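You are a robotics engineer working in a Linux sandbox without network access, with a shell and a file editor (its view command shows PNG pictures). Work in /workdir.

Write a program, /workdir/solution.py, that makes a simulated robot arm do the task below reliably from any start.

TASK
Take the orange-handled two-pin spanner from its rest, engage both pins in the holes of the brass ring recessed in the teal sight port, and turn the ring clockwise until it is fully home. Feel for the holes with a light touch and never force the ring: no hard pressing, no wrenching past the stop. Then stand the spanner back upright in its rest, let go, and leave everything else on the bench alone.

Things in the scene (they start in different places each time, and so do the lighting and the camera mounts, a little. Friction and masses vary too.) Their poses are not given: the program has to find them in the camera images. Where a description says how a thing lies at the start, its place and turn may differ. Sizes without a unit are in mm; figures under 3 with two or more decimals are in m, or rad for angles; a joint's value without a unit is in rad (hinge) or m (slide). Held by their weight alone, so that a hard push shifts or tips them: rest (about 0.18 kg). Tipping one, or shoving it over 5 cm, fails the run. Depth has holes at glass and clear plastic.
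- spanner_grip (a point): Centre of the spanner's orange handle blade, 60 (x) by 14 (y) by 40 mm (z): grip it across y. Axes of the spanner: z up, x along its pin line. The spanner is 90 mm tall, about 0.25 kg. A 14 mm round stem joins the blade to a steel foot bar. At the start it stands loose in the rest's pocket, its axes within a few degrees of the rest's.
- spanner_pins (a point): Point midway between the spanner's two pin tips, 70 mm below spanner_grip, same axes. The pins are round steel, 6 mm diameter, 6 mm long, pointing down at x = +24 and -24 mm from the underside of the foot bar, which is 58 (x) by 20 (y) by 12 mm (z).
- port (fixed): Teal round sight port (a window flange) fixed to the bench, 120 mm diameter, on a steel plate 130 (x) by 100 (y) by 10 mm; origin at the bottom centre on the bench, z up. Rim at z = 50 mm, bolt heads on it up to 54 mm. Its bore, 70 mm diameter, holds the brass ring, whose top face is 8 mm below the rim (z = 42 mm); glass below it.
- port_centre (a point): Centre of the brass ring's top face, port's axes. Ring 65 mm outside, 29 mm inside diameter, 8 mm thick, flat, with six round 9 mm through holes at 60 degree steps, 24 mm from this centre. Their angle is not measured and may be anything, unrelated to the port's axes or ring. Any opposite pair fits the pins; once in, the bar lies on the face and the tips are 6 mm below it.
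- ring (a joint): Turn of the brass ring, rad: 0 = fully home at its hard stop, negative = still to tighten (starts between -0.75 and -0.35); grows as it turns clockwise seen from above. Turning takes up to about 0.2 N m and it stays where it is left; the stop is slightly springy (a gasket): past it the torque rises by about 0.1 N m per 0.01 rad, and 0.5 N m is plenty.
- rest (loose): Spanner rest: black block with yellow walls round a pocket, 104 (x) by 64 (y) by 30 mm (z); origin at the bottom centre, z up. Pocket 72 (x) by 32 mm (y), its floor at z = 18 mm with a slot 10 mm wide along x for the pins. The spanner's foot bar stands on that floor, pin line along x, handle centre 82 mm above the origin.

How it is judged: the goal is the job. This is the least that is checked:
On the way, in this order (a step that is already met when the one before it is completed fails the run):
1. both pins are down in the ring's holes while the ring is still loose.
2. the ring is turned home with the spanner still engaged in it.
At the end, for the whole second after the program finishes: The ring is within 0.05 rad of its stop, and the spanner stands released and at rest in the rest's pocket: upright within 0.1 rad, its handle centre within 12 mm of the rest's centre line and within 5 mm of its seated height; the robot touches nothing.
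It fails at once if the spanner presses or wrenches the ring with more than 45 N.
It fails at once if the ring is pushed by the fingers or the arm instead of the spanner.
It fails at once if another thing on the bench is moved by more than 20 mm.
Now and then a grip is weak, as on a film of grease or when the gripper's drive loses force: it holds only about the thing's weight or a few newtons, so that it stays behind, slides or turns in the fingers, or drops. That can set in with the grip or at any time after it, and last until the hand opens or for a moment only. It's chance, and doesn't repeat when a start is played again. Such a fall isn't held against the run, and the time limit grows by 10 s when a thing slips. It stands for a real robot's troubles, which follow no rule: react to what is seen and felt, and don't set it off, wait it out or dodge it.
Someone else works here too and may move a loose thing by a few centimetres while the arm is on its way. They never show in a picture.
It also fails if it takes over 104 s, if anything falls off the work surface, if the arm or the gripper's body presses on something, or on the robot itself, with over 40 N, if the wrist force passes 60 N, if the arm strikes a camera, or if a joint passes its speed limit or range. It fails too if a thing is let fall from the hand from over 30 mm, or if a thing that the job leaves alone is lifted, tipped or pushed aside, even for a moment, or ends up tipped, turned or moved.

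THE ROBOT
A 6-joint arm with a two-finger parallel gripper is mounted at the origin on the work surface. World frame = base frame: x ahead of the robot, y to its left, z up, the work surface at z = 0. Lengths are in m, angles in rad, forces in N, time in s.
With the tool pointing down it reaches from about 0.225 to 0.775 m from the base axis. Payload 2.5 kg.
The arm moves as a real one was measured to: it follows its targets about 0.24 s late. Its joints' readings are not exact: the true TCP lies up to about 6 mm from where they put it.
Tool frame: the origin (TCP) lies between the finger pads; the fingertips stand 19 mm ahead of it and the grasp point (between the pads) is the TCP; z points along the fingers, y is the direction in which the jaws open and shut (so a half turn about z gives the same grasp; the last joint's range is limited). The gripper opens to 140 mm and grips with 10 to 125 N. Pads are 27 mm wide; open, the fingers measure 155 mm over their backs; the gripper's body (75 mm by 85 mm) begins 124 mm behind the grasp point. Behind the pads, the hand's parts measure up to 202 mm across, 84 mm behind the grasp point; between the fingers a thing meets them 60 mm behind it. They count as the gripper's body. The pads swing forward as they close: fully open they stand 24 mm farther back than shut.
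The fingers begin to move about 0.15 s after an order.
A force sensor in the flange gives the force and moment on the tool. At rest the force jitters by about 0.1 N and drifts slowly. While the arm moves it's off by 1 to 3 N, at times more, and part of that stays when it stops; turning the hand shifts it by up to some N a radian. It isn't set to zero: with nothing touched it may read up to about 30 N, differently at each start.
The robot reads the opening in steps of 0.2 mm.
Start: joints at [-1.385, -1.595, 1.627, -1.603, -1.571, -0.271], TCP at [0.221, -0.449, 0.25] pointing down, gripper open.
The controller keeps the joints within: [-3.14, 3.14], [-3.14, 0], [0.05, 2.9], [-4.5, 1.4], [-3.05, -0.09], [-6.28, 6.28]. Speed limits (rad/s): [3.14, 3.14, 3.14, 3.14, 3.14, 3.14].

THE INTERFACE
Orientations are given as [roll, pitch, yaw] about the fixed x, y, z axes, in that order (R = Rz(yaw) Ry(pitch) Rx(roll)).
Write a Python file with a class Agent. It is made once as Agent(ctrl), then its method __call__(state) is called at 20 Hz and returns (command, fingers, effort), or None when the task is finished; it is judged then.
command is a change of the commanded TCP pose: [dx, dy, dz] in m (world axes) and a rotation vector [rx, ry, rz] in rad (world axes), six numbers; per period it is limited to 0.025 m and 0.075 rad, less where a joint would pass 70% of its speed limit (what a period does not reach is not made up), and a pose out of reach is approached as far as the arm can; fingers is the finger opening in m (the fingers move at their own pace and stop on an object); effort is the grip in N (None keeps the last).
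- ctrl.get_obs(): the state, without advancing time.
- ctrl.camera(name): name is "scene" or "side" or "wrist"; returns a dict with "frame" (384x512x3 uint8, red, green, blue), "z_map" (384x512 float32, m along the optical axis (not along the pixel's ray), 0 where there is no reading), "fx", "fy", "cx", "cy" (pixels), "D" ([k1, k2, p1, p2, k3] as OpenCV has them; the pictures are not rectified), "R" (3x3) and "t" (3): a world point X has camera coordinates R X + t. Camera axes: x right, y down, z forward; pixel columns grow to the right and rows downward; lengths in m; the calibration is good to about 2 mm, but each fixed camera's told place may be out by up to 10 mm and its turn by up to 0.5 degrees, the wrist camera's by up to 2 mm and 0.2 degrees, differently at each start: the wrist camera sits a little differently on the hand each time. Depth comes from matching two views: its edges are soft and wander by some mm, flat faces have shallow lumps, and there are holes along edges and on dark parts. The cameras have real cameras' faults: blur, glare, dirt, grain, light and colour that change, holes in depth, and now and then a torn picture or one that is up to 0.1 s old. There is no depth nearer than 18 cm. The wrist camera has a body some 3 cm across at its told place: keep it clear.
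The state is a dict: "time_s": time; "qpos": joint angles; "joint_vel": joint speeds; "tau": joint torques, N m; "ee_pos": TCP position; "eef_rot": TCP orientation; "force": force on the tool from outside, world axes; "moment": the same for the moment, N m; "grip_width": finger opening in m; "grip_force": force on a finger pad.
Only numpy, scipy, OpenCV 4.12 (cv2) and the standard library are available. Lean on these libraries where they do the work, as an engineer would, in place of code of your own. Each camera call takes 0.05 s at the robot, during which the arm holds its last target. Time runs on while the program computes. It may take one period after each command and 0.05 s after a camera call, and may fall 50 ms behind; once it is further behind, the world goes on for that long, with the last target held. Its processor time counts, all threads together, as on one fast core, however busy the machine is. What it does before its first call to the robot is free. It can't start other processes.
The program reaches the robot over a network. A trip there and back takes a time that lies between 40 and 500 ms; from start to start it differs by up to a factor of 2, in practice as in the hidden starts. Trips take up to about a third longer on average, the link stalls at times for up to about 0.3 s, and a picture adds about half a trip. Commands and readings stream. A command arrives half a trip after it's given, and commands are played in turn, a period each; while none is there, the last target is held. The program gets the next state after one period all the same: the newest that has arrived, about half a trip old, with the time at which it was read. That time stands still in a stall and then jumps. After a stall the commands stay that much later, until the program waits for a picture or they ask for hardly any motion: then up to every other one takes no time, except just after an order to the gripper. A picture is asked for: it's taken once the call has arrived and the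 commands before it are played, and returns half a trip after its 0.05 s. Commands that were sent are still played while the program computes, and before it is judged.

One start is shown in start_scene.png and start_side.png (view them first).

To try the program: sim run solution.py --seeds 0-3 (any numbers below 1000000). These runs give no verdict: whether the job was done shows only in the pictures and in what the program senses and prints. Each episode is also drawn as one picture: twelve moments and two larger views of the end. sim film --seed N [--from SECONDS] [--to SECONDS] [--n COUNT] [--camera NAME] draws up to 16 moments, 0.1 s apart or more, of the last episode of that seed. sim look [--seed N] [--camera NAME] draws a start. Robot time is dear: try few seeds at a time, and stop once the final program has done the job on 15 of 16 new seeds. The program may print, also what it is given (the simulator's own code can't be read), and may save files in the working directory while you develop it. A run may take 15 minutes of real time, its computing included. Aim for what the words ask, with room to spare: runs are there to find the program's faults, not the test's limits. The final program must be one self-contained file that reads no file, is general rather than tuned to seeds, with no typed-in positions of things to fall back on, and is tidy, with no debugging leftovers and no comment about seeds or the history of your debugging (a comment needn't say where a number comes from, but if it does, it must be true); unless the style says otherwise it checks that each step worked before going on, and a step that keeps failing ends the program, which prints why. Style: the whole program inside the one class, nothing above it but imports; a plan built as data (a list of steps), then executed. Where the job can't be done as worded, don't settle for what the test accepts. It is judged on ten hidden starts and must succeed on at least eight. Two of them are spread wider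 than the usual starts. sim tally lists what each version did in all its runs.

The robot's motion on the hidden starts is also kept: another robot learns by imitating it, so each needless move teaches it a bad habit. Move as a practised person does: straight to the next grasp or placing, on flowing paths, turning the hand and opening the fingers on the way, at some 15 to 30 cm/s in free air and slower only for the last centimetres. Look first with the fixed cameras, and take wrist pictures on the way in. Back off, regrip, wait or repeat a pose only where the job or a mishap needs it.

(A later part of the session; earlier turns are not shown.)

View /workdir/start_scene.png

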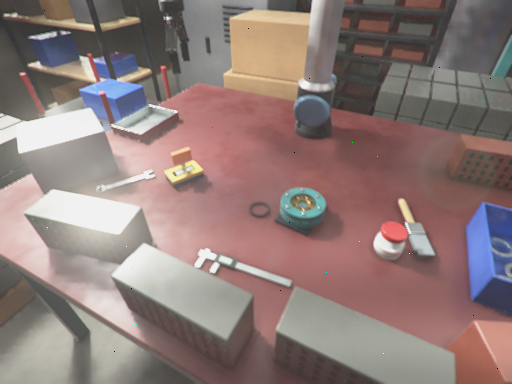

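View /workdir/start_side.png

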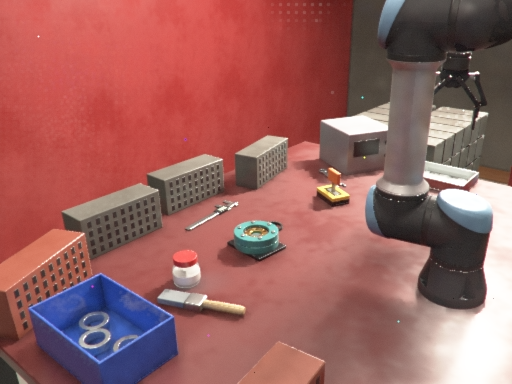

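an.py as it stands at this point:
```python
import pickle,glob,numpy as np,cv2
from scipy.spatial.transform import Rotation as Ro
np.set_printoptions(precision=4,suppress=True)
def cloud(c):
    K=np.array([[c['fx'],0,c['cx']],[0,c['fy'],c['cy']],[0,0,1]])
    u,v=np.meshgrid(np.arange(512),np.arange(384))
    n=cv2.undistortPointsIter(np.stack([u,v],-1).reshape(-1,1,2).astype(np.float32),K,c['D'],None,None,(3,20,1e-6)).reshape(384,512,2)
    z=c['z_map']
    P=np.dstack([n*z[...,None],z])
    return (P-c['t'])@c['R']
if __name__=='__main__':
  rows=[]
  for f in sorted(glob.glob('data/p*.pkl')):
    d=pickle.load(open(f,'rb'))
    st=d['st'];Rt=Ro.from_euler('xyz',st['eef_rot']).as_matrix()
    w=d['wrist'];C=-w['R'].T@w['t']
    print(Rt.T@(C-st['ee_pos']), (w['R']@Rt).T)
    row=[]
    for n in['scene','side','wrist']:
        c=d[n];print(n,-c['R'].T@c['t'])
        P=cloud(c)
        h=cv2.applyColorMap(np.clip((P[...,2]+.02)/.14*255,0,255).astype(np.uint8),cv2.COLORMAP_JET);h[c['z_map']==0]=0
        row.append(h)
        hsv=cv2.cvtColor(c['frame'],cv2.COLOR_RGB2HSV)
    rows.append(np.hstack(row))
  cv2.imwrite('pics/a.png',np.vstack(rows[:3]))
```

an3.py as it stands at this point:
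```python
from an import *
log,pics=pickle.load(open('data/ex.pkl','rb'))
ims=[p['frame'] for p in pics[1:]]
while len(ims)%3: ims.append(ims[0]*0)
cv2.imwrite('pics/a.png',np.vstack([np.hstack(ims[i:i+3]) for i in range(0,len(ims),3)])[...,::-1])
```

```bash
cd /workdir; cp data/ex.pkl data/ex0.pkl; cat > an3.py <<'E'
from an import *
log,pics=pickle.load(open('data/ex.pkl','rb'))
ims=[]
for i in [2,3,4,5,6,7,8,9,10,12]:
    c=pics[i];P=cloud(c)
    h=cv2.applyColorMap(((P[...,2]+.01)/.08*255%256).astype(np.uint8),cv2.COLORMAP_TURBO);h[c['z_map']==0]=0
    sl=np.s_[85:275,180:305]
    ims.append(np.vstack([cv2.resize(x[sl],None,fx=3,fy=3,interpolation=cv2.INTER_NEAREST) for x in(c['frame'][...,::-1],h)]))
    Rt=Ro.from_euler('xyz',c['st']['eef_rot']).as_matrix()
    print(i,c['st']['ee_pos'],c['cmd'],Rt.T@(-c['R'].T@c['t']-c['st']['ee_pos']),np.median(P[100:200,100:400,2]))
cv2.imwrite('pics/a.png',np.hstack(ims[:5]));cv2.imwrite('pics/b.png',np.hstack(ims[5:]))
for i,l in enumerate(log):
    if i%3==0: print(i,'%.2f'%l['time_s'],l['cmd']*1000//.1/10,((l['ee_pos']-l['cmd'][:3])*1000).round(1),l['force'].round(1),l['moment'].round(2),l['w'],round(l['grip_width'],4),round(l['grip_force'],1))
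E
python3 an3.py | sed 's/  */ /g'
```

View /workdir/pics/a.png

View /workdir/pics/b.png

```text
2 [ 0.5681 -0.1851 0.22 ] [ 0.5681 -0.1851 0.22 0.2331] [ 0.0692 0.0128 -0.205 ] 0.002928261427071704
3 [ 0.5681 -0.1851 0.1401] [ 0.5681 -0.1851 0.14 0.2331] [ 0.0692 0.0128 -0.2054] 0.0031981566925878948
4 [ 0.5819 -0.1713 0.087 ] [ 0.5819 -0.1713 0.087 0.2597] [ 0.0692 0.0128 -0.2051] 0.003373948013723465
5 [ 0.582 -0.1713 0.0871] [ 0.5819 -0.1713 0.087 0.2597] [ 0.0692 0.0128 -0.205 ] 0.0033676401858137744
6 [ 0.5818 -0.1712 0.1596] [ 0.5819 -0.1713 0.16 0.2597] [ 0.0692 0.0128 -0.2049] 0.003184190666200144
7 [0.5936 0.2401 0.1596] [0.5938 0.2401 0.16 0.2597] [ 0.0692 0.0129 -0.205 ] 0.004204303747842418
8 [0.6212 0.2518 0.1496] [0.6215 0.2519 0.15 0.2597] [ 0.0691 0.0128 -0.205 ] 0.004228362727458013
9 [0.6454 0.2582 0.1596] [0.6456 0.2583 0.16 0.2597] [ 0.0691 0.0128 -0.2049] 0.004138897430689182
10 [0.6454 0.2582 0.1297] [0.6456 0.2583 0.13 0.2597] [ 0.0692 0.0128 -0.2051] 0.004246232269261397
12 [ 0.5431 -0.1814 0.1597] [ 0.5433 -0.1815 0.16 0.2597] [ 0.0693 0.0127 -0.205 ] 0.0031153414310209652
0 0.00 [ 220.5 -448.8 250.1 -1114. ] [0. 0. 0.] [ 2.9 4.8 -8. ] [ 0.15 -0.02 0.04] 0.14 0.14 0.0
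3 0.33 [ 222.6 -447.2 250. -1105.7] [-2.1 -1.6 0.2] [ 2.9 5. -8.2] [ 0.15 -0.02 0.04] 0.06 0.14 0.0
6 0.48 [ 228.8 -442.5 249.4 -1081.7] [-8.2 -6.2 0.7] [ 2.9 4.3 -8.9] [ 0.13 -0. 0.05] 0.06 0.1376 0.0
9 0.63 [ 238.6 -435. 248.6 -1043.7] [-16.4 -12.4 1.4] [ 2.5 4.7 -8.8] [0.11 0.01 0.04] 0.06 0.101 0.0
12 0.78 [ 251.7 -425.2 247.4 -993.3] [-24.6 -18.7 2.1] [ 0.8 5.7 -8.1] [0.15 0.04 0.05] 0.06 0.0635 0.0
15 0.93 [ 267.5 -413.2 246.1 -931.9] [-32.3 -24.6 2.8] [ 1.3 4.4 -9.4] [0.11 0.05 0.04] 0.06 0.06 0.0
18 1.08 [ 285.7 -399.3 244.5 -861.4] [-39. -29.8 3.4] [ 0.7 5.2 -8.2] [0.12 0.08 0.04] 0.06 0.06 0.0
21 1.23 [ 305.9 -384. 242.7 -783.1] [-44.7 -34.3 3.9] [ 0.3 4.5 -8.9] [0.11 0.08 0.04] 0.06 0.06 0.0
24 1.38 [ 327.7 -367.5 240.8 -698.7] [-49.5 -38. 4.3] [ 0.5 6.5 -8.8] [0.15 0.09 0.05] 0.06 0.06 0.0
27 1.53 [ 350.6 -350.1 238.8 -609.9] [-53.2 -41. 4.7] [-2.5 5.3 -8.7] [0.11 0.15 0.06] 0.06 0.06 0.0
30 1.68 [ 374.3 -332.2 236.8 -518.1] [-55.9 -43.2 4.9] [-2.4 4.6 -8.3] [0.1 0.14 0.05] 0.06 0.06 0.0
33 1.83 [ 398.3 -313.9 234.7 -425. ] [-57.7 -44.6 5.1] [-3.1 4.9 -8.6] [0.11 0.17 0.06] 0.06 0.06 0.0
36 1.98 [ 422.3 -295.8 232.6 -332.1] [-58.4 -45.3 5.1] [-3.3 3.7 -8.7] [0.08 0.17 0.05] 0.06 0.06 0.0
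39 2.13 [ 445.7 -278. 230.6 -241.1] [-58.2 -45.2 5.1] [-4.5 4.4 -8.1] [0.09 0.19 0.06] 0.06 0.06 0.0
42 2.28 [ 468.3 -260.8 228.6 -153.6] [-57. -44.2 5.1] [-4.3 5.1 -8.1] [0.09 0.21 0.07] 0.06 0.06 0.0
45 2.43 [ 489.6 -244.7 226.8 -71.1] [-54.7 -42.5 4.9] [-6.1 3.2 -8.6] [0.04 0.25 0.08] 0.06 0.06 0.0
48 2.58 [ 509.2 -229.8 225.1 4.8] [-51.4 -40. 4.6] [-6.4 2.8 -8.3] [0.02 0.23 0.07] 0.06 0.06 0.0
51 2.73 [ 526.7 -216.6 223.5 72.5] [-47.2 -36.7 4.3] [-6.9 1.9 -9.6] [-0.02 0.26 0.07] 0.06 0.06 0.0
54 2.88 [ 541.6 -205.3 222.3 130.3] [-41.9 -32.5 3.8] [-7.6 0.3 -8.1] [-0.03 0.26 0.08] 0.06 0.06 0.0
57 3.03 [ 553.6 -196.2 221.2 176.8] [-35.6 -27.6 3.2] [-7.4 0.1 -7.6] [-0.04 0.26 0.08] 0.06 0.06 0.0
60 3.18 [ 562.2 -189.6 220.5 210.3] [-28.3 -22. 2.6] [-9.1 -0.9 -8.7] [-0.08 0.3 0.09] 0.06 0.06 0.0
63 3.33 [ 567.1 -185.9 220. 229.3] [-20. -15.5 1.8] [-8.8 -0.6 -8.6] [-0.07 0.29 0.09] 0.06 0.06 0.0
66 3.73 [ 568.1 -185.2 219.9 233. ] [-2.1 -1.6 0.2] [-9.3 -1. -9.2] [-0.11 0.29 0.1 ] 0.06 0.06 0.0
69 3.88 [ 568.1 -185.2 219.9 233. ] [-0.7 -0.5 0. ] [-9.5 -2.1 -8.3] [-0.13 0.32 0.1 ] 0.06 0.06 0.0
72 4.03 [ 568.1 -185.2 219.9 233. ] [-0.2 -0.2 0. ] [-10.4 -1. -7.9] [-0.11 0.34 0.1 ] 0.06 0.06 0.0
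75 4.18 [ 568.1 -185.2 219.9 233. ] [-0.1 -0. 0. ] [-10. -1.2 -8.5] [-0.11 0.33 0.1 ] 0.06 0.06 0.0
78 4.58 [ 568.1 -185.2 218.1 233. ] [ 0. -0. 1.9] [-9.6 -1. -8.4] [-0.12 0.32 0.1 ] 0.06 0.06 0.0
81 4.73 [ 568.1 -185.2 195.9 233. ] [ 0. -0. 24.] [-9.8 -1.4 -8.4] [-0.11 0.32 0.09] 0.06 0.06 0.0
84 4.88 [ 568.1 -185.2 164. 233. ] [ 0.1 -0.1 53.1] [-9.5 -1.4 -7.1] [-0.12 0.32 0.09] 0.06 0.06 0.0
87 5.03 [ 568.1 -185.2 141.8 233. ] [ 0.4 -0.2 60.2] [-8.5 -1.7 -7. ] [-0.12 0.29 0.08] 0.06 0.06 0.0
90 5.18 [ 568.1 -185.2 139.9 233. ] [ 0.6 -0.3 36.7] [-9.9 -2.8 -8.6] [-0.14 0.33 0.1 ] 0.06 0.06 0.0
93 5.33 [ 568.1 -185.2 139.9 233. ] [ 0.3 -0.2 14.6] [-10. -1.1 -9.3] [-0.11 0.33 0.1 ] 0.06 0.06 0.0
96 5.48 [ 568.1 -185.2 139.9 233. ] [ 0.1 -0. 4.6] [-9.3 -1.5 -8.7] [-0.13 0.3 0.09] 0.06 0.06 0.0
99 5.63 [ 568.1 -185.2 139.9 233. ] [ 0. -0. 1.4] [-10. -1.1 -8.2] [-0.12 0.32 0.09] 0.06 0.06 0.0
102 6.03 [ 570.2 -183. 138.4 237.2] [-2.2 -2.2 1.6] [-9. -1.2 -8.2] [-0.12 0.3 0.08] 0.06 0.06 0.0
105 6.18 [ 577.5 -175.7 133.1 251.2] [-9.4 -9.4 6.8] [-9.2 -1.3 -8.1] [-0.13 0.31 0.09] 0.06 0.06 0.0
108 6.33 [ 581.9 -171.3 130. 259.7] [-11.9 -12. 8.7] [-9.6 -1.6 -7.8] [-0.15 0.33 0.1 ] 0.06 0.06 0.0
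111 6.48 [ 581.9 -171.3 126. 259.7] [-6.9 -7. 9. ] [-10.1 -1.9 -7.9] [-0.13 0.31 0.09] 0.06 0.06 0.0
114 6.63 [ 581.9 -171.3 116.3 259.7] [-2.6 -2.6 15.2] [-9.8 -1.2 -7.9] [-0.11 0.3 0.1 ] 0.06 0.06 0.0
117 6.78 [ 581.9 -171.3 104.4 259.7] [-0.8 -0.9 22.9] [-10.5 -1.9 -7.7] [-0.13 0.33 0.1 ] 0.06 0.06 0.0
120 6.93 [ 581.9 -171.3 93.7 259.7] [-0.1 -0.3 26. ] [-9.4 -1.4 -7.3] [-0.12 0.31 0.09] 0.06 0.06 0.0
123 7.08 [ 581.9 -171.3 87.4 259.7] [ 0. -0.1 22. ] [-9.1 -1.4 -7.9] [-0.11 0.31 0.09] 0.06 0.06 0.0
126 7.23 [ 581.9 -171.3 86.9 259.7] [ 0. -0.1 12. ] [-8.9 -0.7 -8.7] [-0.12 0.29 0.08] 0.06 0.06 0.0
129 7.38 [ 581.9 -171.3 86.9 259.7] [ 0. -0. 4.6] [-9. -2. -8.1] [-0.14 0.29 0.08] 0.06 0.06 0.0
132 7.53 [ 581.9 -171.3 86.9 259.7] [-0. 0. 1.4] [-8.6 -1.1 -8.1] [-0.11 0.28 0.09] 0.06 0.06 0.0
135 7.68 [ 581.9 -171.3 86.9 259.7] [-0. 0. 0.4] [-9. -1. -8.1] [-0.11 0.28 0.09] 0.06 0.06 0.0
138 8.08 [ 581.9 -171.3 86.9 259.7] [-0. 0. 0.] [-8.2 -0.9 -8.3] [-0.11 0.27 0.08] 0 0.06 0.0
141 8.23 [ 581.9 -171.3 86.9 259.7] [0. 0. 0.] [-8.3 -0.8 -8. ] [-0.11 0.28 0.08] 0 0.06 0.0
144 8.38 [ 581.9 -171.3 86.9 259.7] [-0. 0. 0.] [-8.7 -0.6 -8.1] [-0.11 0.27 0.09] 0 0.0335 0.0
147 8.53 [ 581.9 -171.3 86.9 259.7] [ 0. -0.1 0.1] [-8.6 -1.4 -7. ] [-0.2 0.29 0.08] 0 0.0131 31.4
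150 8.68 [ 581.9 -171.3 86.9 259.7] [ 0. -0.1 0.1] [-8.7 -1.5 -7.6] [-0.2 0.28 0.08] 0 0.0131 31.4
153 8.83 [ 581.9 -171.3 86.9 259.7] [ 0. -0.1 0.1] [-8.6 -1.7 -7.3] [-0.2 0.29 0.09] 0 0.0131 31.4
156 8.98 [ 581.9 -171.3 86.9 259.7] [ 0. -0.1 0.1] [-8.7 -1.7 -7.2] [-0.2 0.29 0.09] 0 0.0131 31.4
159 9.13 [ 581.9 -171.3 86.9 259.7] [ 0. -0.1 0.1] [-8.6 -1.5 -7.4] [-0.2 0.29 0.09] 0 0.0131 31.4
162 9.53 [ 581.9 -171.3 88.8 259.7] [ 0. -0.1 -1.8] [-8.3 -1.8 -7.7] [-0.2 0.29 0.09] 0 0.0131 31.4
165 9.68 [ 581.9 -171.3 97.4 259.7] [ 0. -0.1 -10.3] [-7.9 -2. -9. ] [-0.29 0.11 0.08] 0 0.0131 31.2
168 9.83 [ 581.9 -171.3 110.7 259.7] [ -0.3 0.1 -22.3] [ -8.7 -1.6 -11.3] [-0.14 0.28 0.08] 0 0.0131 30.9
171 9.98 [ 581.9 -171.3 126.1 259.7] [ -0.2 0.1 -31.5] [ -9.9 -1.7 -12.7] [-0.17 0.32 0.09] 0 0.0131 30.9
174 10.13 [ 581.9 -171.3 141. 259.7] [ -0.2 0.1 -35.6] [ -8.1 -1.3 -13. ] [-0.14 0.28 0.09] 0 0.0131 30.9
177 10.28 [ 581.9 -171.3 153. 259.7] [ -0.1 0. -33.9] [ -9.3 -1.8 -12.1] [-0.16 0.31 0.09] 0 0.0131 30.9
180 10.43 [ 581.9 -171.3 159.5 259.7] [ 0. -0. -25.9] [ -9. -1.7 -12.4] [-0.16 0.31 0.09] 0 0.0131 30.9
183 10.58 [ 581.9 -171.3 159.9 259.7] [ 0. -0. -13.7] [ -9.3 -1.6 -11.2] [-0.14 0.32 0.1 ] 0 0.0131 30.9
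186 10.73 [ 581.9 -171.3 159.9 259.7] [-0. -0. -5.4] [ -9.8 -1.8 -11.7] [-0.14 0.33 0.1 ] 0 0.0131 30.9
189 10.88 [ 581.9 -171.3 159.9 259.7] [-0.1 0.1 -1.9] [ -9.8 -1.2 -10.9] [-0.13 0.32 0.1 ] 0 0.0131 30.9
192 11.03 [ 581.9 -171.3 159.9 259.7] [-0.1 0.1 -0.8] [ -9.4 -1.6 -12.4] [-0.15 0.31 0.1 ] 0 0.0131 30.9
195 11.43 [ 581.9 -170. 159.9 259.7] [-0.2 -1.2 -0.4] [ -9.9 -1.2 -12.7] [-0.16 0.33 0.1 ] 0 0.0131 30.9
198 11.58 [ 582.1 -163.5 159.9 259.7] [-0.4 -7.7 -0.3] [ -9.8 -1.9 -12.9] [-0.18 0.32 0.09] 0 0.0131 30.9
201 11.73 [ 582.4 -151.9 159.9 259.7] [ -0.7 -18. -0.3] [ -8.8 -2.5 -12.1] [-0.22 0.3 0.09] 0 0.0131 30.9
204 11.88 [ 582.9 -136. 159.9 259.7] [ -1. -29.2 -0.4] [ -9.2 -3. -11.6] [-0.23 0.29 0.09] 0 0.0131 30.9
207 12.03 [ 583.5 -116.3 159.9 259.7] [ -1.3 -39.6 -0.4] [ -9.5 -2.7 -12.3] [-0.22 0.31 0.09] 0 0.0131 30.9
210 12.18 [584.1 -93.3 159.9 259.7] [ -1.4 -48.8 -0.3] [ -9.3 -2. -11.8] [-0.21 0.32 0.09] 0 0.0131 30.9
213 12.33 [584.9 -67.6 159.9 259.7] [ -1.6 -56.6 -0.3] [ -9.2 -1.9 -10.2] [-0.21 0.32 0.09] 0 0.0131 30.9
216 12.48 [585.7 -40. 159.9 259.7] [ -1.7 -62.9 -0.3] [ -8.7 -1.4 -10.7] [-0.19 0.27 0.08] 0 0.0131 30.9
219 12.63 [586.5 -10.8 159.9 259.7] [ -1.7 -67.9 -0.3] [-10.4 -1.7 -10.5] [-0.19 0.33 0.09] 0 0.0131 30.9
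222 12.78 [587.4 19.2 159.9 259.7] [ -1.7 -71.4 -0.3] [ -9.9 -2.1 -11. ] [-0.18 0.29 0.09] 0 0.0131 30.9
225 12.93 [588.2 49.5 159.9 259.7] [ -1.7 -73.5 -0.3] [ -9.7 -2.2 -11.4] [-0.17 0.31 0.09] 0 0.0131 30.9
228 13.08 [589.1 79.6 159.9 259.7] [ -1.7 -74.1 -0.3] [ -8.6 -1.6 -10.6] [-0.14 0.31 0.09] 0 0.0131 30.9
231 13.23 [589.9 108.7 159.9 259.7] [ -1.6 -73.3 -0.3] [ -9.6 -1.7 -11.8] [-0.15 0.31 0.09] 0 0.0131 30.9
234 13.38 [590.7 136.4 159.9 259.7] [ -1.5 -71. -0.3] [ -9.2 -2. -12.3] [-0.14 0.31 0.09] 0 0.0131 30.9
237 13.53 [591.5 162. 159.9 259.7] [ -1.5 -67.3 -0.3] [ -9.5 -0.6 -12.7] [-0.12 0.29 0.09] 0 0.0131 30.9
240 13.68 [592.1 185. 159.9 259.7] [ -1.4 -62.1 -0.3] [ -8.9 -1.7 -11.3] [-0.13 0.31 0.1 ] 0 0.0131 30.9
243 13.83 [592.7 204.8 159.9 259.7] [ -1.2 -55.5 -0.3] [-10.7 -2.7 -11.3] [-0.12 0.31 0.09] 0 0.0131 30.9
246 13.98 [593.2 220.7 159.9 259.7] [ -1.1 -47.4 -0.3] [ -9.6 -1.5 -10.3] [-0.09 0.29 0.09] 0 0.0131 30.9
249 14.13 [593.5 232.2 159.9 259.7] [ -0.9 -37.8 -0.3] [ -9.8 -1.6 -11.8] [-0.09 0.32 0.1 ] 0 0.0131 30.9
252 14.28 [593.7 238.8 159.9 259.7] [ -0.7 -26.8 -0.3] [ -9.4 -2. -11.5] [-0.1 0.3 0.1] 0 0.0131 30.9
255 14.43 [593.7 240.1 159.9 259.7] [ -0.5 -14.7 -0.3] [ -9.4 -2.2 -12.6] [-0.09 0.3 0.09] 0 0.0131 30.9
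258 14.58 [593.7 240.1 159.9 259.7] [-0.3 -5.9 -0.4] [ -9.1 -1.4 -12.6] [-0.08 0.29 0.09] 0 0.0131 30.9
261 14.73 [593.7 240.1 159.9 259.7] [-0.2 -1.9 -0.4] [ -9.6 -1.7 -11.6] [-0.1 0.3 0.09] 0 0.0131 30.9
264 14.88 [593.7 240.1 159.9 259.7] [-0.2 -0.6 -0.4] [ -9.4 -2.3 -11.8] [-0.15 0.29 0.09] 0 0.0131 30.9
267 15.28 [594.9 240.6 159.5 259.7] [-1.4 -0.6 0.1] [ -9.4 -2.2 -11.3] [-0.15 0.3 0.09] 0 0.0131 30.9
270 15.43 [607.6 245.9 154.9 259.7] [-14. -5.9 4.6] [ -9.8 -2.2 -11.4] [-0.16 0.32 0.09] 0 0.0131 30.9
273 15.58 [620.2 251.3 150.4 259.7] [-24.9 -10.5 8.7] [ -9.6 -2.7 -11.4] [-0.19 0.39 0.08] 0 0.0131 30.9
276 15.73 [621.4 251.8 149.9 259.7] [-17.7 -7.5 6.2] [ -9. -2. -11.1] [-0.15 0.33 0.09] 0 0.0131 30.9
279 15.88 [621.4 251.8 149.9 259.7] [-7.6 -3.3 2.4] [ -9. -1. -11.7] [-0.07 0.23 0.1 ] 0 0.0131 30.9
282 16.03 [621.4 251.8 149.9 259.7] [-2.6 -1.1 0.5] [ -9. -1.8 -11.2] [-0.11 0.25 0.09] 0 0.0131 30.9
285 16.18 [621.4 251.8 149.9 259.7] [-1. -0.4 -0.1] [ -9.8 -1.9 -11.6] [-0.13 0.29 0.1 ] 0 0.0131 30.9
288 16.58 [625.2 252.8 151.5 259.7] [-4. -1.1 -1.9] [-10. -1.5 -11.1] [-0.12 0.32 0.1 ] 0 0.0131 30.9
291 16.73 [637.9 256.2 156.8 259.7] [-16.6 -4.4 -7.2] [-10.3 -1.3 -11.1] [-0.13 0.36 0.1 ] 0 0.0131 30.9
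294 16.88 [645.6 258.2 159.9 259.7] [-21. -5.5 -9. ] [ -9.2 -2.6 -11.2] [-0.18 0.39 0.09] 0 0.0131 30.9
297 17.03 [645.6 258.2 159.9 259.7] [-12.2 -3.2 -5.3] [-10. -1.2 -10. ] [-0.1 0.29 0.09] 0 0.0131 30.9
300 17.18 [645.6 258.2 159.9 259.7] [-4.6 -1.3 -2.2] [ -9.8 -1.2 -12.2] [-0.11 0.25 0.09] 0 0.0131 30.9
303 17.33 [645.6 258.2 159.9 259.7] [-1.6 -0.4 -1. ] [ -9.7 -2. -12.1] [-0.15 0.28 0.1 ] 0 0.0131 30.9
306 17.48 [645.6 258.2 159.9 259.7] [-0.6 -0.2 -0.6] [-10.2 -2.9 -12.5] [-0.18 0.32 0.1 ] 0 0.0131 30.9
309 17.88 [645.6 258.2 150.5 259.7] [-0.2 -0. 9.1] [-10.8 -2.5 -12.7] [-0.17 0.34 0.1 ] 0 0.0131 30.9
312 18.03 [645.6 258.2 134.6 259.7] [-0.1 -0. 24.3] [ -9.7 -2.3 -10.9] [-0.15 0.31 0.09] 0 0.0131 30.9
315 18.18 [645.6 258.2 130. 259.7] [-0. 0. 22.5] [-10.2 -2.2 -11.7] [-0.13 0.32 0.09] 0 0.0131 30.9
318 18.33 [645.6 258.2 130. 259.7] [-0.1 -0. 10.9] [ -8.9 -2.4 -11.5] [-0.15 0.29 0.1 ] 0 0.0131 30.9
321 18.48 [645.6 258.2 130. 259.7] [-0.2 -0. 3.4] [ -9. -1.9 -11.4] [-0.12 0.27 0.08] 0 0.0131 30.9
324 18.63 [645.6 258.2 130. 259.7] [-0.2 -0. 0.8] [ -9.6 -1.4 -12.1] [-0.11 0.31 0.09] 0 0.0131 30.9
327 19.02 [645.6 258.2 129.8 259.7] [-0.2 -0. -0.2] [ -9.3 -2. -11.7] [-0.14 0.29 0.09] 0 0.0131 30.9
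330 19.18 [645.6 258.2 129.2 259.7] [-0.2 -0. 0.4] [ -9.3 -1.5 -11.5] [-0.13 0.29 0.09] 0 0.0131 30.9
333 19.32 [645.6 258.2 128.6 259.7] [-0.2 -0. 0.9] [ -9.4 -1.6 -11.8] [-0.13 0.31 0.09] 0 0.0131 30.9
336 19.48 [645.6 258.2 128. 259.7] [-0.2 -0. 1. ] [ -9.5 -1.7 -11.9] [-0.13 0.29 0.09] 0 0.0131 30.9
339 19.62 [645.6 258.2 127.4 259.7] [-0.2 -0. 1.1] [ -8.7 -1. -11.2] [-0.11 0.28 0.08] 0 0.0131 30.9
342 19.77 [645.6 258.2 126.7 259.7] [-0.2 -0. 1.1] [ -9.4 -1.3 -10.7] [-0.11 0.29 0.09] 0 0.0131 30.9
345 19.93 [645.6 258.2 126.1 259.7] [-0.2 -0. 1.1] [ -9.1 -1.5 -10.6] [-0.11 0.3 0.09] 0 0.0131 30.9
348 20.07 [645.6 258.2 125.5 259.7] [-0.2 -0. 1.1] [ -9.1 -0.7 -10.7] [-0.09 0.29 0.09] 0 0.0131 30.9
351 20.23 [645.6 258.2 124.9 259.7] [-0.2 -0. 1.1] [ -9.7 -1.1 -11. ] [-0.1 0.3 0.1] 0 0.0131 30.9
354 20.38 [645.6 258.2 124.3 259.7] [-0.2 -0. 1.1] [ -9.4 -2.1 -11.1] [-0.13 0.3 0.09] 0 0.0131 30.9
357 20.52 [645.6 258.2 123.7 259.7] [-0.2 -0. 1.1] [ -8.5 -2. -11.1] [-0.14 0.28 0.09] 0 0.0131 30.9
360 20.68 [645.6 258.2 123.1 259.7] [-0.2 -0. 1.1] [ -8.6 -1.7 -11.6] [-0.13 0.28 0.08] 0 0.0131 30.9
363 20.82 [645.6 258.2 122.5 259.7] [-0.2 -0. 1.1] [ -9.3 -1.9 -10.7] [-0.12 0.28 0.09] 0 0.0131 30.9
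366 20.98 [645.6 258.2 121.9 259.7] [-0.2 -0. 1.1] [ -9.4 -1.5 -11.3] [-0.11 0.3 0.09] 0 0.0131 30.9
369 21.12 [645.6 258.2 121.3 259.7] [-0.2 -0. 1.1] [ -9.7 -1.6 -11. ] [-0.11 0.31 0.1 ] 0 0.0131 30.9
372 21.27 [645.6 258.2 120.7 259.7] [-0.2 -0. 1.1] [ -9.5 -1.1 -10.5] [-0.11 0.31 0.09] 0 0.0131 30.9
375 21.43 [645.6 258.2 120.1 259.7] [-0.2 -0. 1.1] [ -9.1 -0.7 -10.7] [-0.09 0.29 0.09] 0 0.0131 30.9
378 21.57 [645.6 258.2 119.5 259.7] [-0.2 -0. 1.1] [ -9.1 -0.9 -11.4] [-0.11 0.29 0.09] 0 0.0131 30.9
381 21.73 [645.6 258.2 118.9 259.7] [-0.2 -0. 1.1] [ -9.2 -1.2 -11.3] [-0.11 0.3 0.09] 0 0.0131 30.9
384 21.88 [645.6 258.2 118.3 259.7] [-0.2 -0. 1.1] [ -9.4 -1.6 -11.5] [-0.11 0.29 0.09] 0 0.0131 30.9
387 22.02 [645.6 258.2 117.7 259.7] [-0.2 -0. 1.1] [ -9.4 -1.1 -10.9] [-0.1 0.31 0.09] 0 0.0131 30.9
390 22.18 [645.6 258.2 117.1 259.7] [-0.2 -0. 1.1] [ -9.8 -1.5 -10.9] [-0.12 0.29 0.09] 0 0.0131 30.9
393 22.32 [645.6 258.2 116.5 259.7] [-0.2 -0. 1.1] [-9.8 -1.2 -9.5] [-0.13 0.39 0.1 ] 0 0.0131 31.1
396 22.48 [645.6 258.2 116.3 259.7] [-0. -0. 1.1] [-9.9 -1.3 -5.7] [-0.17 0.61 0.09] 0 0.0131 31.5
399 22.62 [645.6 258.2 116.3 259.7] [0.1 0. 1. ] [-11. -1.9 -1.9] [-0.25 0.94 0.09] 0 0.0131 32.0
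402 22.77 [645.6 258.2 116.3 259.7] [0.2 0.1 0.9] [-11.4 -2. -0.7] [-0.29 1.09 0.09] 0 0.0131 32.2
405 22.93 [645.6 258.2 116.3 259.7] [0.2 0.1 0.9] [-11.3 -1.6 0.4] [-0.3 1.13 0.09] 0 0.0131 32.3
408 23.07 [645.6 258.2 116.3 259.7] [0.2 0.1 0.9] [-11.3 -2.1 0.7] [-0.31 1.17 0.09] 0 0.0131 32.3
411 23.23 [645.6 258.2 116.3 259.7] [0.2 0.1 0.9] [-11.9 -1.4 0.5] [-0.32 1.18 0.09] 0 0.0131 32.3
414 23.38 [645.6 258.2 116.3 259.7] [0.2 0.1 0.9] [-11.7 -1.6 0.3] [-0.31 1.18 0.09] 0 0.0131 32.3
417 23.77 [645.6 258.2 122.2 259.7] [ 0.2 0.1 -5. ] [-11.7 -1.8 0.7] [-0.32 1.18 0.09] 0 0.0131 32.3
420 23.93 [645.6 258.2 135.6 259.7] [ 0.1 0. -18.2] [-10.3 -1.7 -5.6] [-0.18 0.65 0.09] 0 0.0131 31.7
423 24.07 [645.6 258.2 150.1 259.7] [ -0.3 -0.1 -29.5] [ -9. -1.2 -14.1] [-0.15 0.29 0.09] 0 0.0131 30.9
426 24.23 [645.6 258.2 159.2 259.7] [ -0.2 -0. -28.6] [ -8. -2. -11.4] [-0.14 0.26 0.08] 0 0.0131 30.9
429 24.38 [645.3 257.1 160. 259.7] [ 0.2 1.1 -16.7] [ -9.7 -1.4 -11.2] [-0.13 0.29 0.09] 0 0.0131 30.9
432 24.52 [644. 251.2 160. 259.7] [ 1.6 6.9 -6.7] [-10. -1.3 -11.1] [-0.09 0.31 0.1 ] 0 0.0131 30.9
435 24.68 [641.6 240.9 160. 259.7] [ 3.7 16.2 -2.4] [-10. -0.8 -11.3] [-0.06 0.33 0.1 ] 0 0.0131 30.9
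438 24.82 [638.2 226.6 160. 259.7] [ 5.9 26.2 -1.1] [ -9.2 -1. -12.6] [-0.07 0.28 0.09] 0 0.0131 30.9
441 24.98 [634. 208.6 160. 259.7] [ 8.2 35.8 -0.6] [ -8.9 -1.4 -11.8] [-0.07 0.27 0.09] 0 0.0131 30.9
444 25.12 [629.2 187.6 160. 259.7] [10.3 44.3 -0.4] [ -9.4 -1.5 -12. ] [-0.07 0.28 0.09] 0 0.0131 30.9
447 25.27 [623.7 164.1 160. 259.7] [12.1 51.7 -0.3] [ -9.3 -1.1 -10.7] [-0.05 0.28 0.09] 0 0.0131 30.9
450 25.43 [617.7 138.3 160. 259.7] [13.6 58. -0.3] [ -9.8 -0.8 -12.6] [-0.06 0.3 0.1 ] 0 0.0131 30.9
453 25.57 [611.3 110.9 160. 259.7] [14.9 63.1 -0.3] [ -8.2 -1.3 -12.3] [-0.09 0.27 0.09] 0 0.0131 30.9
456 25.73 [604.7 82.4 160. 259.7] [15.9 67. -0.2] [-10.4 -1. -11.2] [-0.09 0.3 0.09] 0 0.0131 30.9
459 25.88 [597.8 53.1 160. 259.7] [16.7 69.8 -0.2] [ -9.8 -1.5 -11.2] [-0.11 0.31 0.09] 0 0.0131 30.9
462 26.02 [591. 23.6 160. 259.7] [17.1 71.4 -0.2] [ -9.6 -1.1 -11.6] [-0.09 0.29 0.09] 0 0.0131 30.9
465 26.18 [584.2 -5.7 160. 259.7] [17.3 71.9 -0.2] [ -9.5 -0.8 -11.8] [-0.1 0.3 0.09] 0 0.0131 30.9
468 26.32 [577.5 -34.3 160. 259.7] [17.1 71.2 -0.2] [-10. -1.4 -11.9] [-0.13 0.32 0.1 ] 0 0.0131 30.9
471 26.48 [571.1 -61.7 160. 259.7] [16.7 69.4 -0.2] [-10.2 -1.6 -11.4] [-0.13 0.33 0.09] 0 0.0131 30.9
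474 26.62 [565.1 -87.4 160. 259.7] [16. 66.4 -0.3] [-10.3 -1.2 -11.6] [-0.15 0.33 0.11] 0 0.0131 30.9
477 26.77 [ 559.7 -111. 160. 259.7] [15. 62.3 -0.3] [-10. -1.8 -11.5] [-0.16 0.3 0.09] 0 0.0131 30.9
480 26.93 [ 554.8 -132. 160. 259.7] [13.7 57. -0.3] [-10.1 -0.2 -11.7] [-0.14 0.32 0.1 ] 0 0.0131 30.9
483 27.07 [ 550.6 -149.9 160. 259.7] [12.1 50.5 -0.3] [ -8.5 -1.4 -11.2] [-0.16 0.31 0.09] 0 0.0131 30.9
486 27.23 [ 547.3 -164.3 160. 259.7] [10.2 42.8 -0.3] [ -9.5 -1.5 -11.6] [-0.17 0.32 0.09] 0 0.0131 30.9
489 27.38 [ 544.9 -174.6 160. 259.7] [ 8.1 34. -0.3] [ -8.7 -1.1 -11.7] [-0.18 0.29 0.08] 0 0.0131 30.9
492 27.52 [ 543.5 -180.4 160. 259.7] [ 5.6 24. -0.3] [ -9.2 -1.1 -11.2] [-0.17 0.33 0.09] 0 0.0131 30.9
495 27.68 [ 543.2 -181.6 160. 259.7] [ 3. 13.1 -0.3] [ -9.7 -1.3 -12. ] [-0.2 0.32 0.09] 0 0.0131 30.9
498 27.82 [ 543.2 -181.6 160. 259.7] [ 1.1 5.3 -0.3] [ -9.8 -1.3 -11.8] [-0.19 0.34 0.09] 0 0.0131 30.9
501 27.98 [ 543.2 -181.6 160. 259.7] [ 0.3 1.8 -0.3] [-10.6 -1.6 -11.7] [-0.18 0.35 0.1 ] 0 0.0131 30.9
504 28.12 [ 543.2 -181.6 160. 259.7] [-0. 0.6 -0.3] [ -9.3 -0.7 -11.4] [-0.13 0.33 0.09] 0 0.0131 30.9
507 28.52 [ 544.9 -181.1 158.7 259.7] [-1.8 -0.3 1. ] [ -9.4 -1.1 -11.5] [-0.12 0.3 0.09] 0 0.0131 30.9
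510 28.68 [ 562.6 -176.4 145. 259.7] [-19.5 -5. 14.7] [ -9.3 -1.1 -11.3] [-0.13 0.32 0.09] 0 0.0131 30.9
513 28.82 [ 580.2 -171.8 131.2 259.7] [-34.5 -9.1 26.5] [-11.7 -1.9 -11.4] [-0.17 0.49 0.1 ] 0 0.0131 30.9
516 28.98 [ 581.9 -171.3 129.9 259.7] [-24.6 -6.7 19.1] [ -9.2 -0.8 -11.2] [-0.17 0.37 0.1 ] 0 0.0131 30.9
519 29.12 [ 581.9 -171.3 129.9 259.7] [-10.6 -2.9 7.9] [ -8.4 -1.1 -10.9] [-0.09 0.21 0.1 ] 0 0.0131 30.9
522 29.27 [ 581.9 -171.3 129.9 259.7] [-3.7 -0.9 2.3] [ -9.1 -1.3 -11.9] [-0.11 0.25 0.09] 0 0.0131 30.9
525 29.43 [ 581.9 -171.3 129.9 259.7] [-1.3 -0.2 0.5] [ -9.8 -1.5 -11.6] [-0.14 0.3 0.09] 0 0.0131 30.9
528 29.82 [ 581.9 -171.3 128.6 259.7] [-0.2 0.1 1. ] [ -9.8 -1.2 -11.5] [-0.13 0.33 0.1 ] 0 0.0131 30.9
531 29.98 [ 581.9 -171.3 122.6 259.7] [-0.2 0.1 7. ] [ -9.9 -0.8 -11.5] [-0.14 0.33 0.09] 0 0.0131 30.9
534 30.12 [ 581.9 -171.3 114. 259.7] [-0.1 0.1 14.4] [ -9.8 -1. -10.6] [-0.13 0.32 0.1 ] 0 0.0131 30.9
537 30.15 [ 581.9 -171.3 105. 259.7] [-0.1 0.1 23. ] [ -9.7 -1.5 -10.4] [-0.12 0.31 0.1 ] 0 0.0131 30.9
540 30.43 [ 581.9 -171.3 97.8 259.7] [-0.2 0.1 20.2] [ -8.8 -1.8 -11.5] [-0.15 0.3 0.09] 0 0.0131 30.9
543 30.57 [ 581.9 -171.3 94.9 259.7] [-0.1 0.1 19.1] [ -9.4 -2.5 -10.9] [-0.15 0.31 0.1 ] 0 0.0131 30.9
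546 30.73 [ 581.9 -171.3 94.9 259.7] [-0.2 0.1 12.7] [-10.1 -0.9 -11.1] [-0.11 0.32 0.1 ] 0 0.0131 30.9
549 30.88 [ 581.9 -171.3 94.9 259.7] [-0.1 0.1 6.1] [-10. -2.1 -10.7] [-0.16 0.32 0.1 ] 0 0.0131 30.9
552 31.02 [ 581.9 -171.3 94.9 259.7] [-0.2 0.1 1.9] [ -8.9 -2. -11.7] [-0.16 0.3 0.09] 0 0.0131 30.9
555 31.18 [ 581.9 -171.3 94.9 259.7] [-0.2 0.1 0.4] [ -8.9 -1.2 -11.1] [-0.14 0.29 0.09] 0 0.0131 30.9
558 31.32 [ 581.9 -171.3 94.1 259.7] [-0.2 0.1 0.8] [ -8.9 -1.6 -11.6] [-0.15 0.28 0.09] 0 0.0131 30.9
561 31.48 [ 581.9 -171.3 93.2 259.7] [-0.2 0.1 1.4] [ -8.8 -1.6 -11.2] [-0.15 0.29 0.08] 0 0.0131 30.9
564 31.62 [ 581.9 -171.3 92.3 259.7] [-0.2 0.1 1.7] [ -9.8 -1.6 -10.7] [-0.14 0.32 0.1 ] 0 0.0131 30.9
567 31.77 [ 581.9 -171.3 91.4 259.7] [-0.2 0.1 1.9] [ -9.3 -1.7 -10.7] [-0.13 0.31 0.1 ] 0 0.0131 30.9
570 31.93 [ 581.9 -171.3 90.5 259.7] [-0.2 0.1 1.9] [ -9.1 -1.4 -11.6] [-0.14 0.29 0.09] 0 0.0131 30.9
573 32.08 [ 581.9 -171.3 89.6 259.7] [-0.2 0.1 1.9] [ -8.9 -1.5 -10.6] [-0.14 0.29 0.08] 0 0.0131 30.9
576 32.23 [ 581.9 -171.3 88.7 259.7] [-0.2 0.1 1.9] [ -9.8 -1.4 -10.8] [-0.13 0.32 0.1 ] 0 0.0131 30.9
579 32.38 [ 581.9 -171.3 87.8 259.7] [-0.2 0.1 1.9] [ -9.8 -1.3 -10.5] [-0.12 0.32 0.1 ] 0 0.0131 30.9
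582 32.52 [ 581.9 -171.3 86.9 259.7] [-0.2 0.1 1.9] [ -9.5 -1.6 -11.3] [-0.15 0.32 0.09] 0 0.0131 30.9
585 32.67 [ 581.9 -171.3 86. 259.7] [-0.2 0.1 1.9] [ -9.6 -2.3 -10.8] [-0.17 0.32 0.1 ] 0 0.0131 30.9
588 32.83 [ 581.9 -171.3 85.1 259.7] [-0.2 0.1 2. ] [-10.7 -1.7 -6.1] [-0.05 0.55 0.11] 0 0.0131 31.4
591 32.98 [ 581.9 -171.3 85.1 259.7] [ 0.2 -0.1 1.9] [-13.7 -0.3 3.9] [0.44 1.48 0.12] 0 0.0131 32.8
594 33.12 [ 581.9 -171.3 85.1 259.7] [ 0.4 -0.2 1.8] [-15.3 1.1 11.1] [0.77 2.11 0.12] 0 0.0131 33.7
597 33.27 [ 581.9 -171.3 85.1 259.7] [ 0.5 -0.3 1.7] [-14.9 1. 13.3] [0.89 2.31 0.12] 0 0.0131 34.0
600 33.42 [ 581.9 -171.3 85.1 259.7] [ 0.6 -0.3 1.7] [-15.3 1.2 14.6] [0.93 2.36 0.12] 0 0.0131 34.1
603 33.58 [ 581.9 -171.3 85.1 259.7] [ 0.6 -0.3 1.7] [-15.2 1.6 14.4] [0.94 2.39 0.12] 0.06 0.0131 34.1
606 33.73 [ 581.9 -171.3 85.1 259.7] [ 0.6 -0.3 1.6] [-9.7 0.6 -5.5] [0.17 0.24 0.09] 0.06 0.0153 0.0
609 33.88 [ 581.9 -171.3 85.1 259.7] [-0. 0. 0.1] [-9.5 -1.8 -7.3] [-0.12 0.31 0.09] 0.06 0.0521 0.0
612 34.02 [ 581.9 -171.3 85.1 259.7] [-0. 0. 0.] [-10. -2. -7.4] [-0.13 0.32 0.1 ] 0.06 0.06 0.0
615 34.17 [ 581.9 -171.3 85.1 259.7] [-0. 0. 0.] [-9.7 -1.7 -6.7] [-0.14 0.31 0.1 ] 0.06 0.06 0.0
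618 34.33 [ 581.9 -171.3 91.6 259.7] [-0. 0. -6.5] [-9.8 -1.8 -7.4] [-0.14 0.31 0.09] 0.06 0.06 0.0
621 34.48 [ 581.9 -171.3 117.4 259.7] [ -0.1 0. -32.2] [-9.8 -1.6 -7.5] [-0.13 0.32 0.1 ] 0.06 0.06 0.0
624 34.62 [ 581.9 -171.3 146.3 259.7] [ -0.2 0.1 -55.4] [-9.8 -1.4 -9.1] [-0.13 0.3 0.09] 0.06 0.06 0.0
627 34.77 [ 581.9 -171.3 159.9 259.7] [ 0.1 -0.1 -50.9] [-9.1 -0.7 -8.5] [-0.13 0.32 0.1 ] 0.06 0.06 0.0
630 34.92 [ 581.9 -171.3 159.9 259.7] [ 0.5 -0.3 -26.6] [-9. -1.5 -8.8] [-0.16 0.3 0.1 ] 0.06 0.06 0.0
633 35.08 [ 581.9 -171.3 159.9 259.7] [ 0.5 -0.3 -9.5] [-8.9 -2.3 -8.4] [-0.15 0.3 0.09] 0.06 0.06 0.0
636 35.23 [ 581.9 -171.3 159.9 259.7] [ 0.2 -0.1 -3. ] [-9.5 -1.9 -8.5] [-0.14 0.32 0.11] 0.06 0.06 0.0
639 35.38 [ 581.9 -171.3 159.9 259.7] [ 0.1 -0. -0.9] [-9.2 -1.9 -9. ] [-0.15 0.31 0.09] 0.06 0.06 0.0
```

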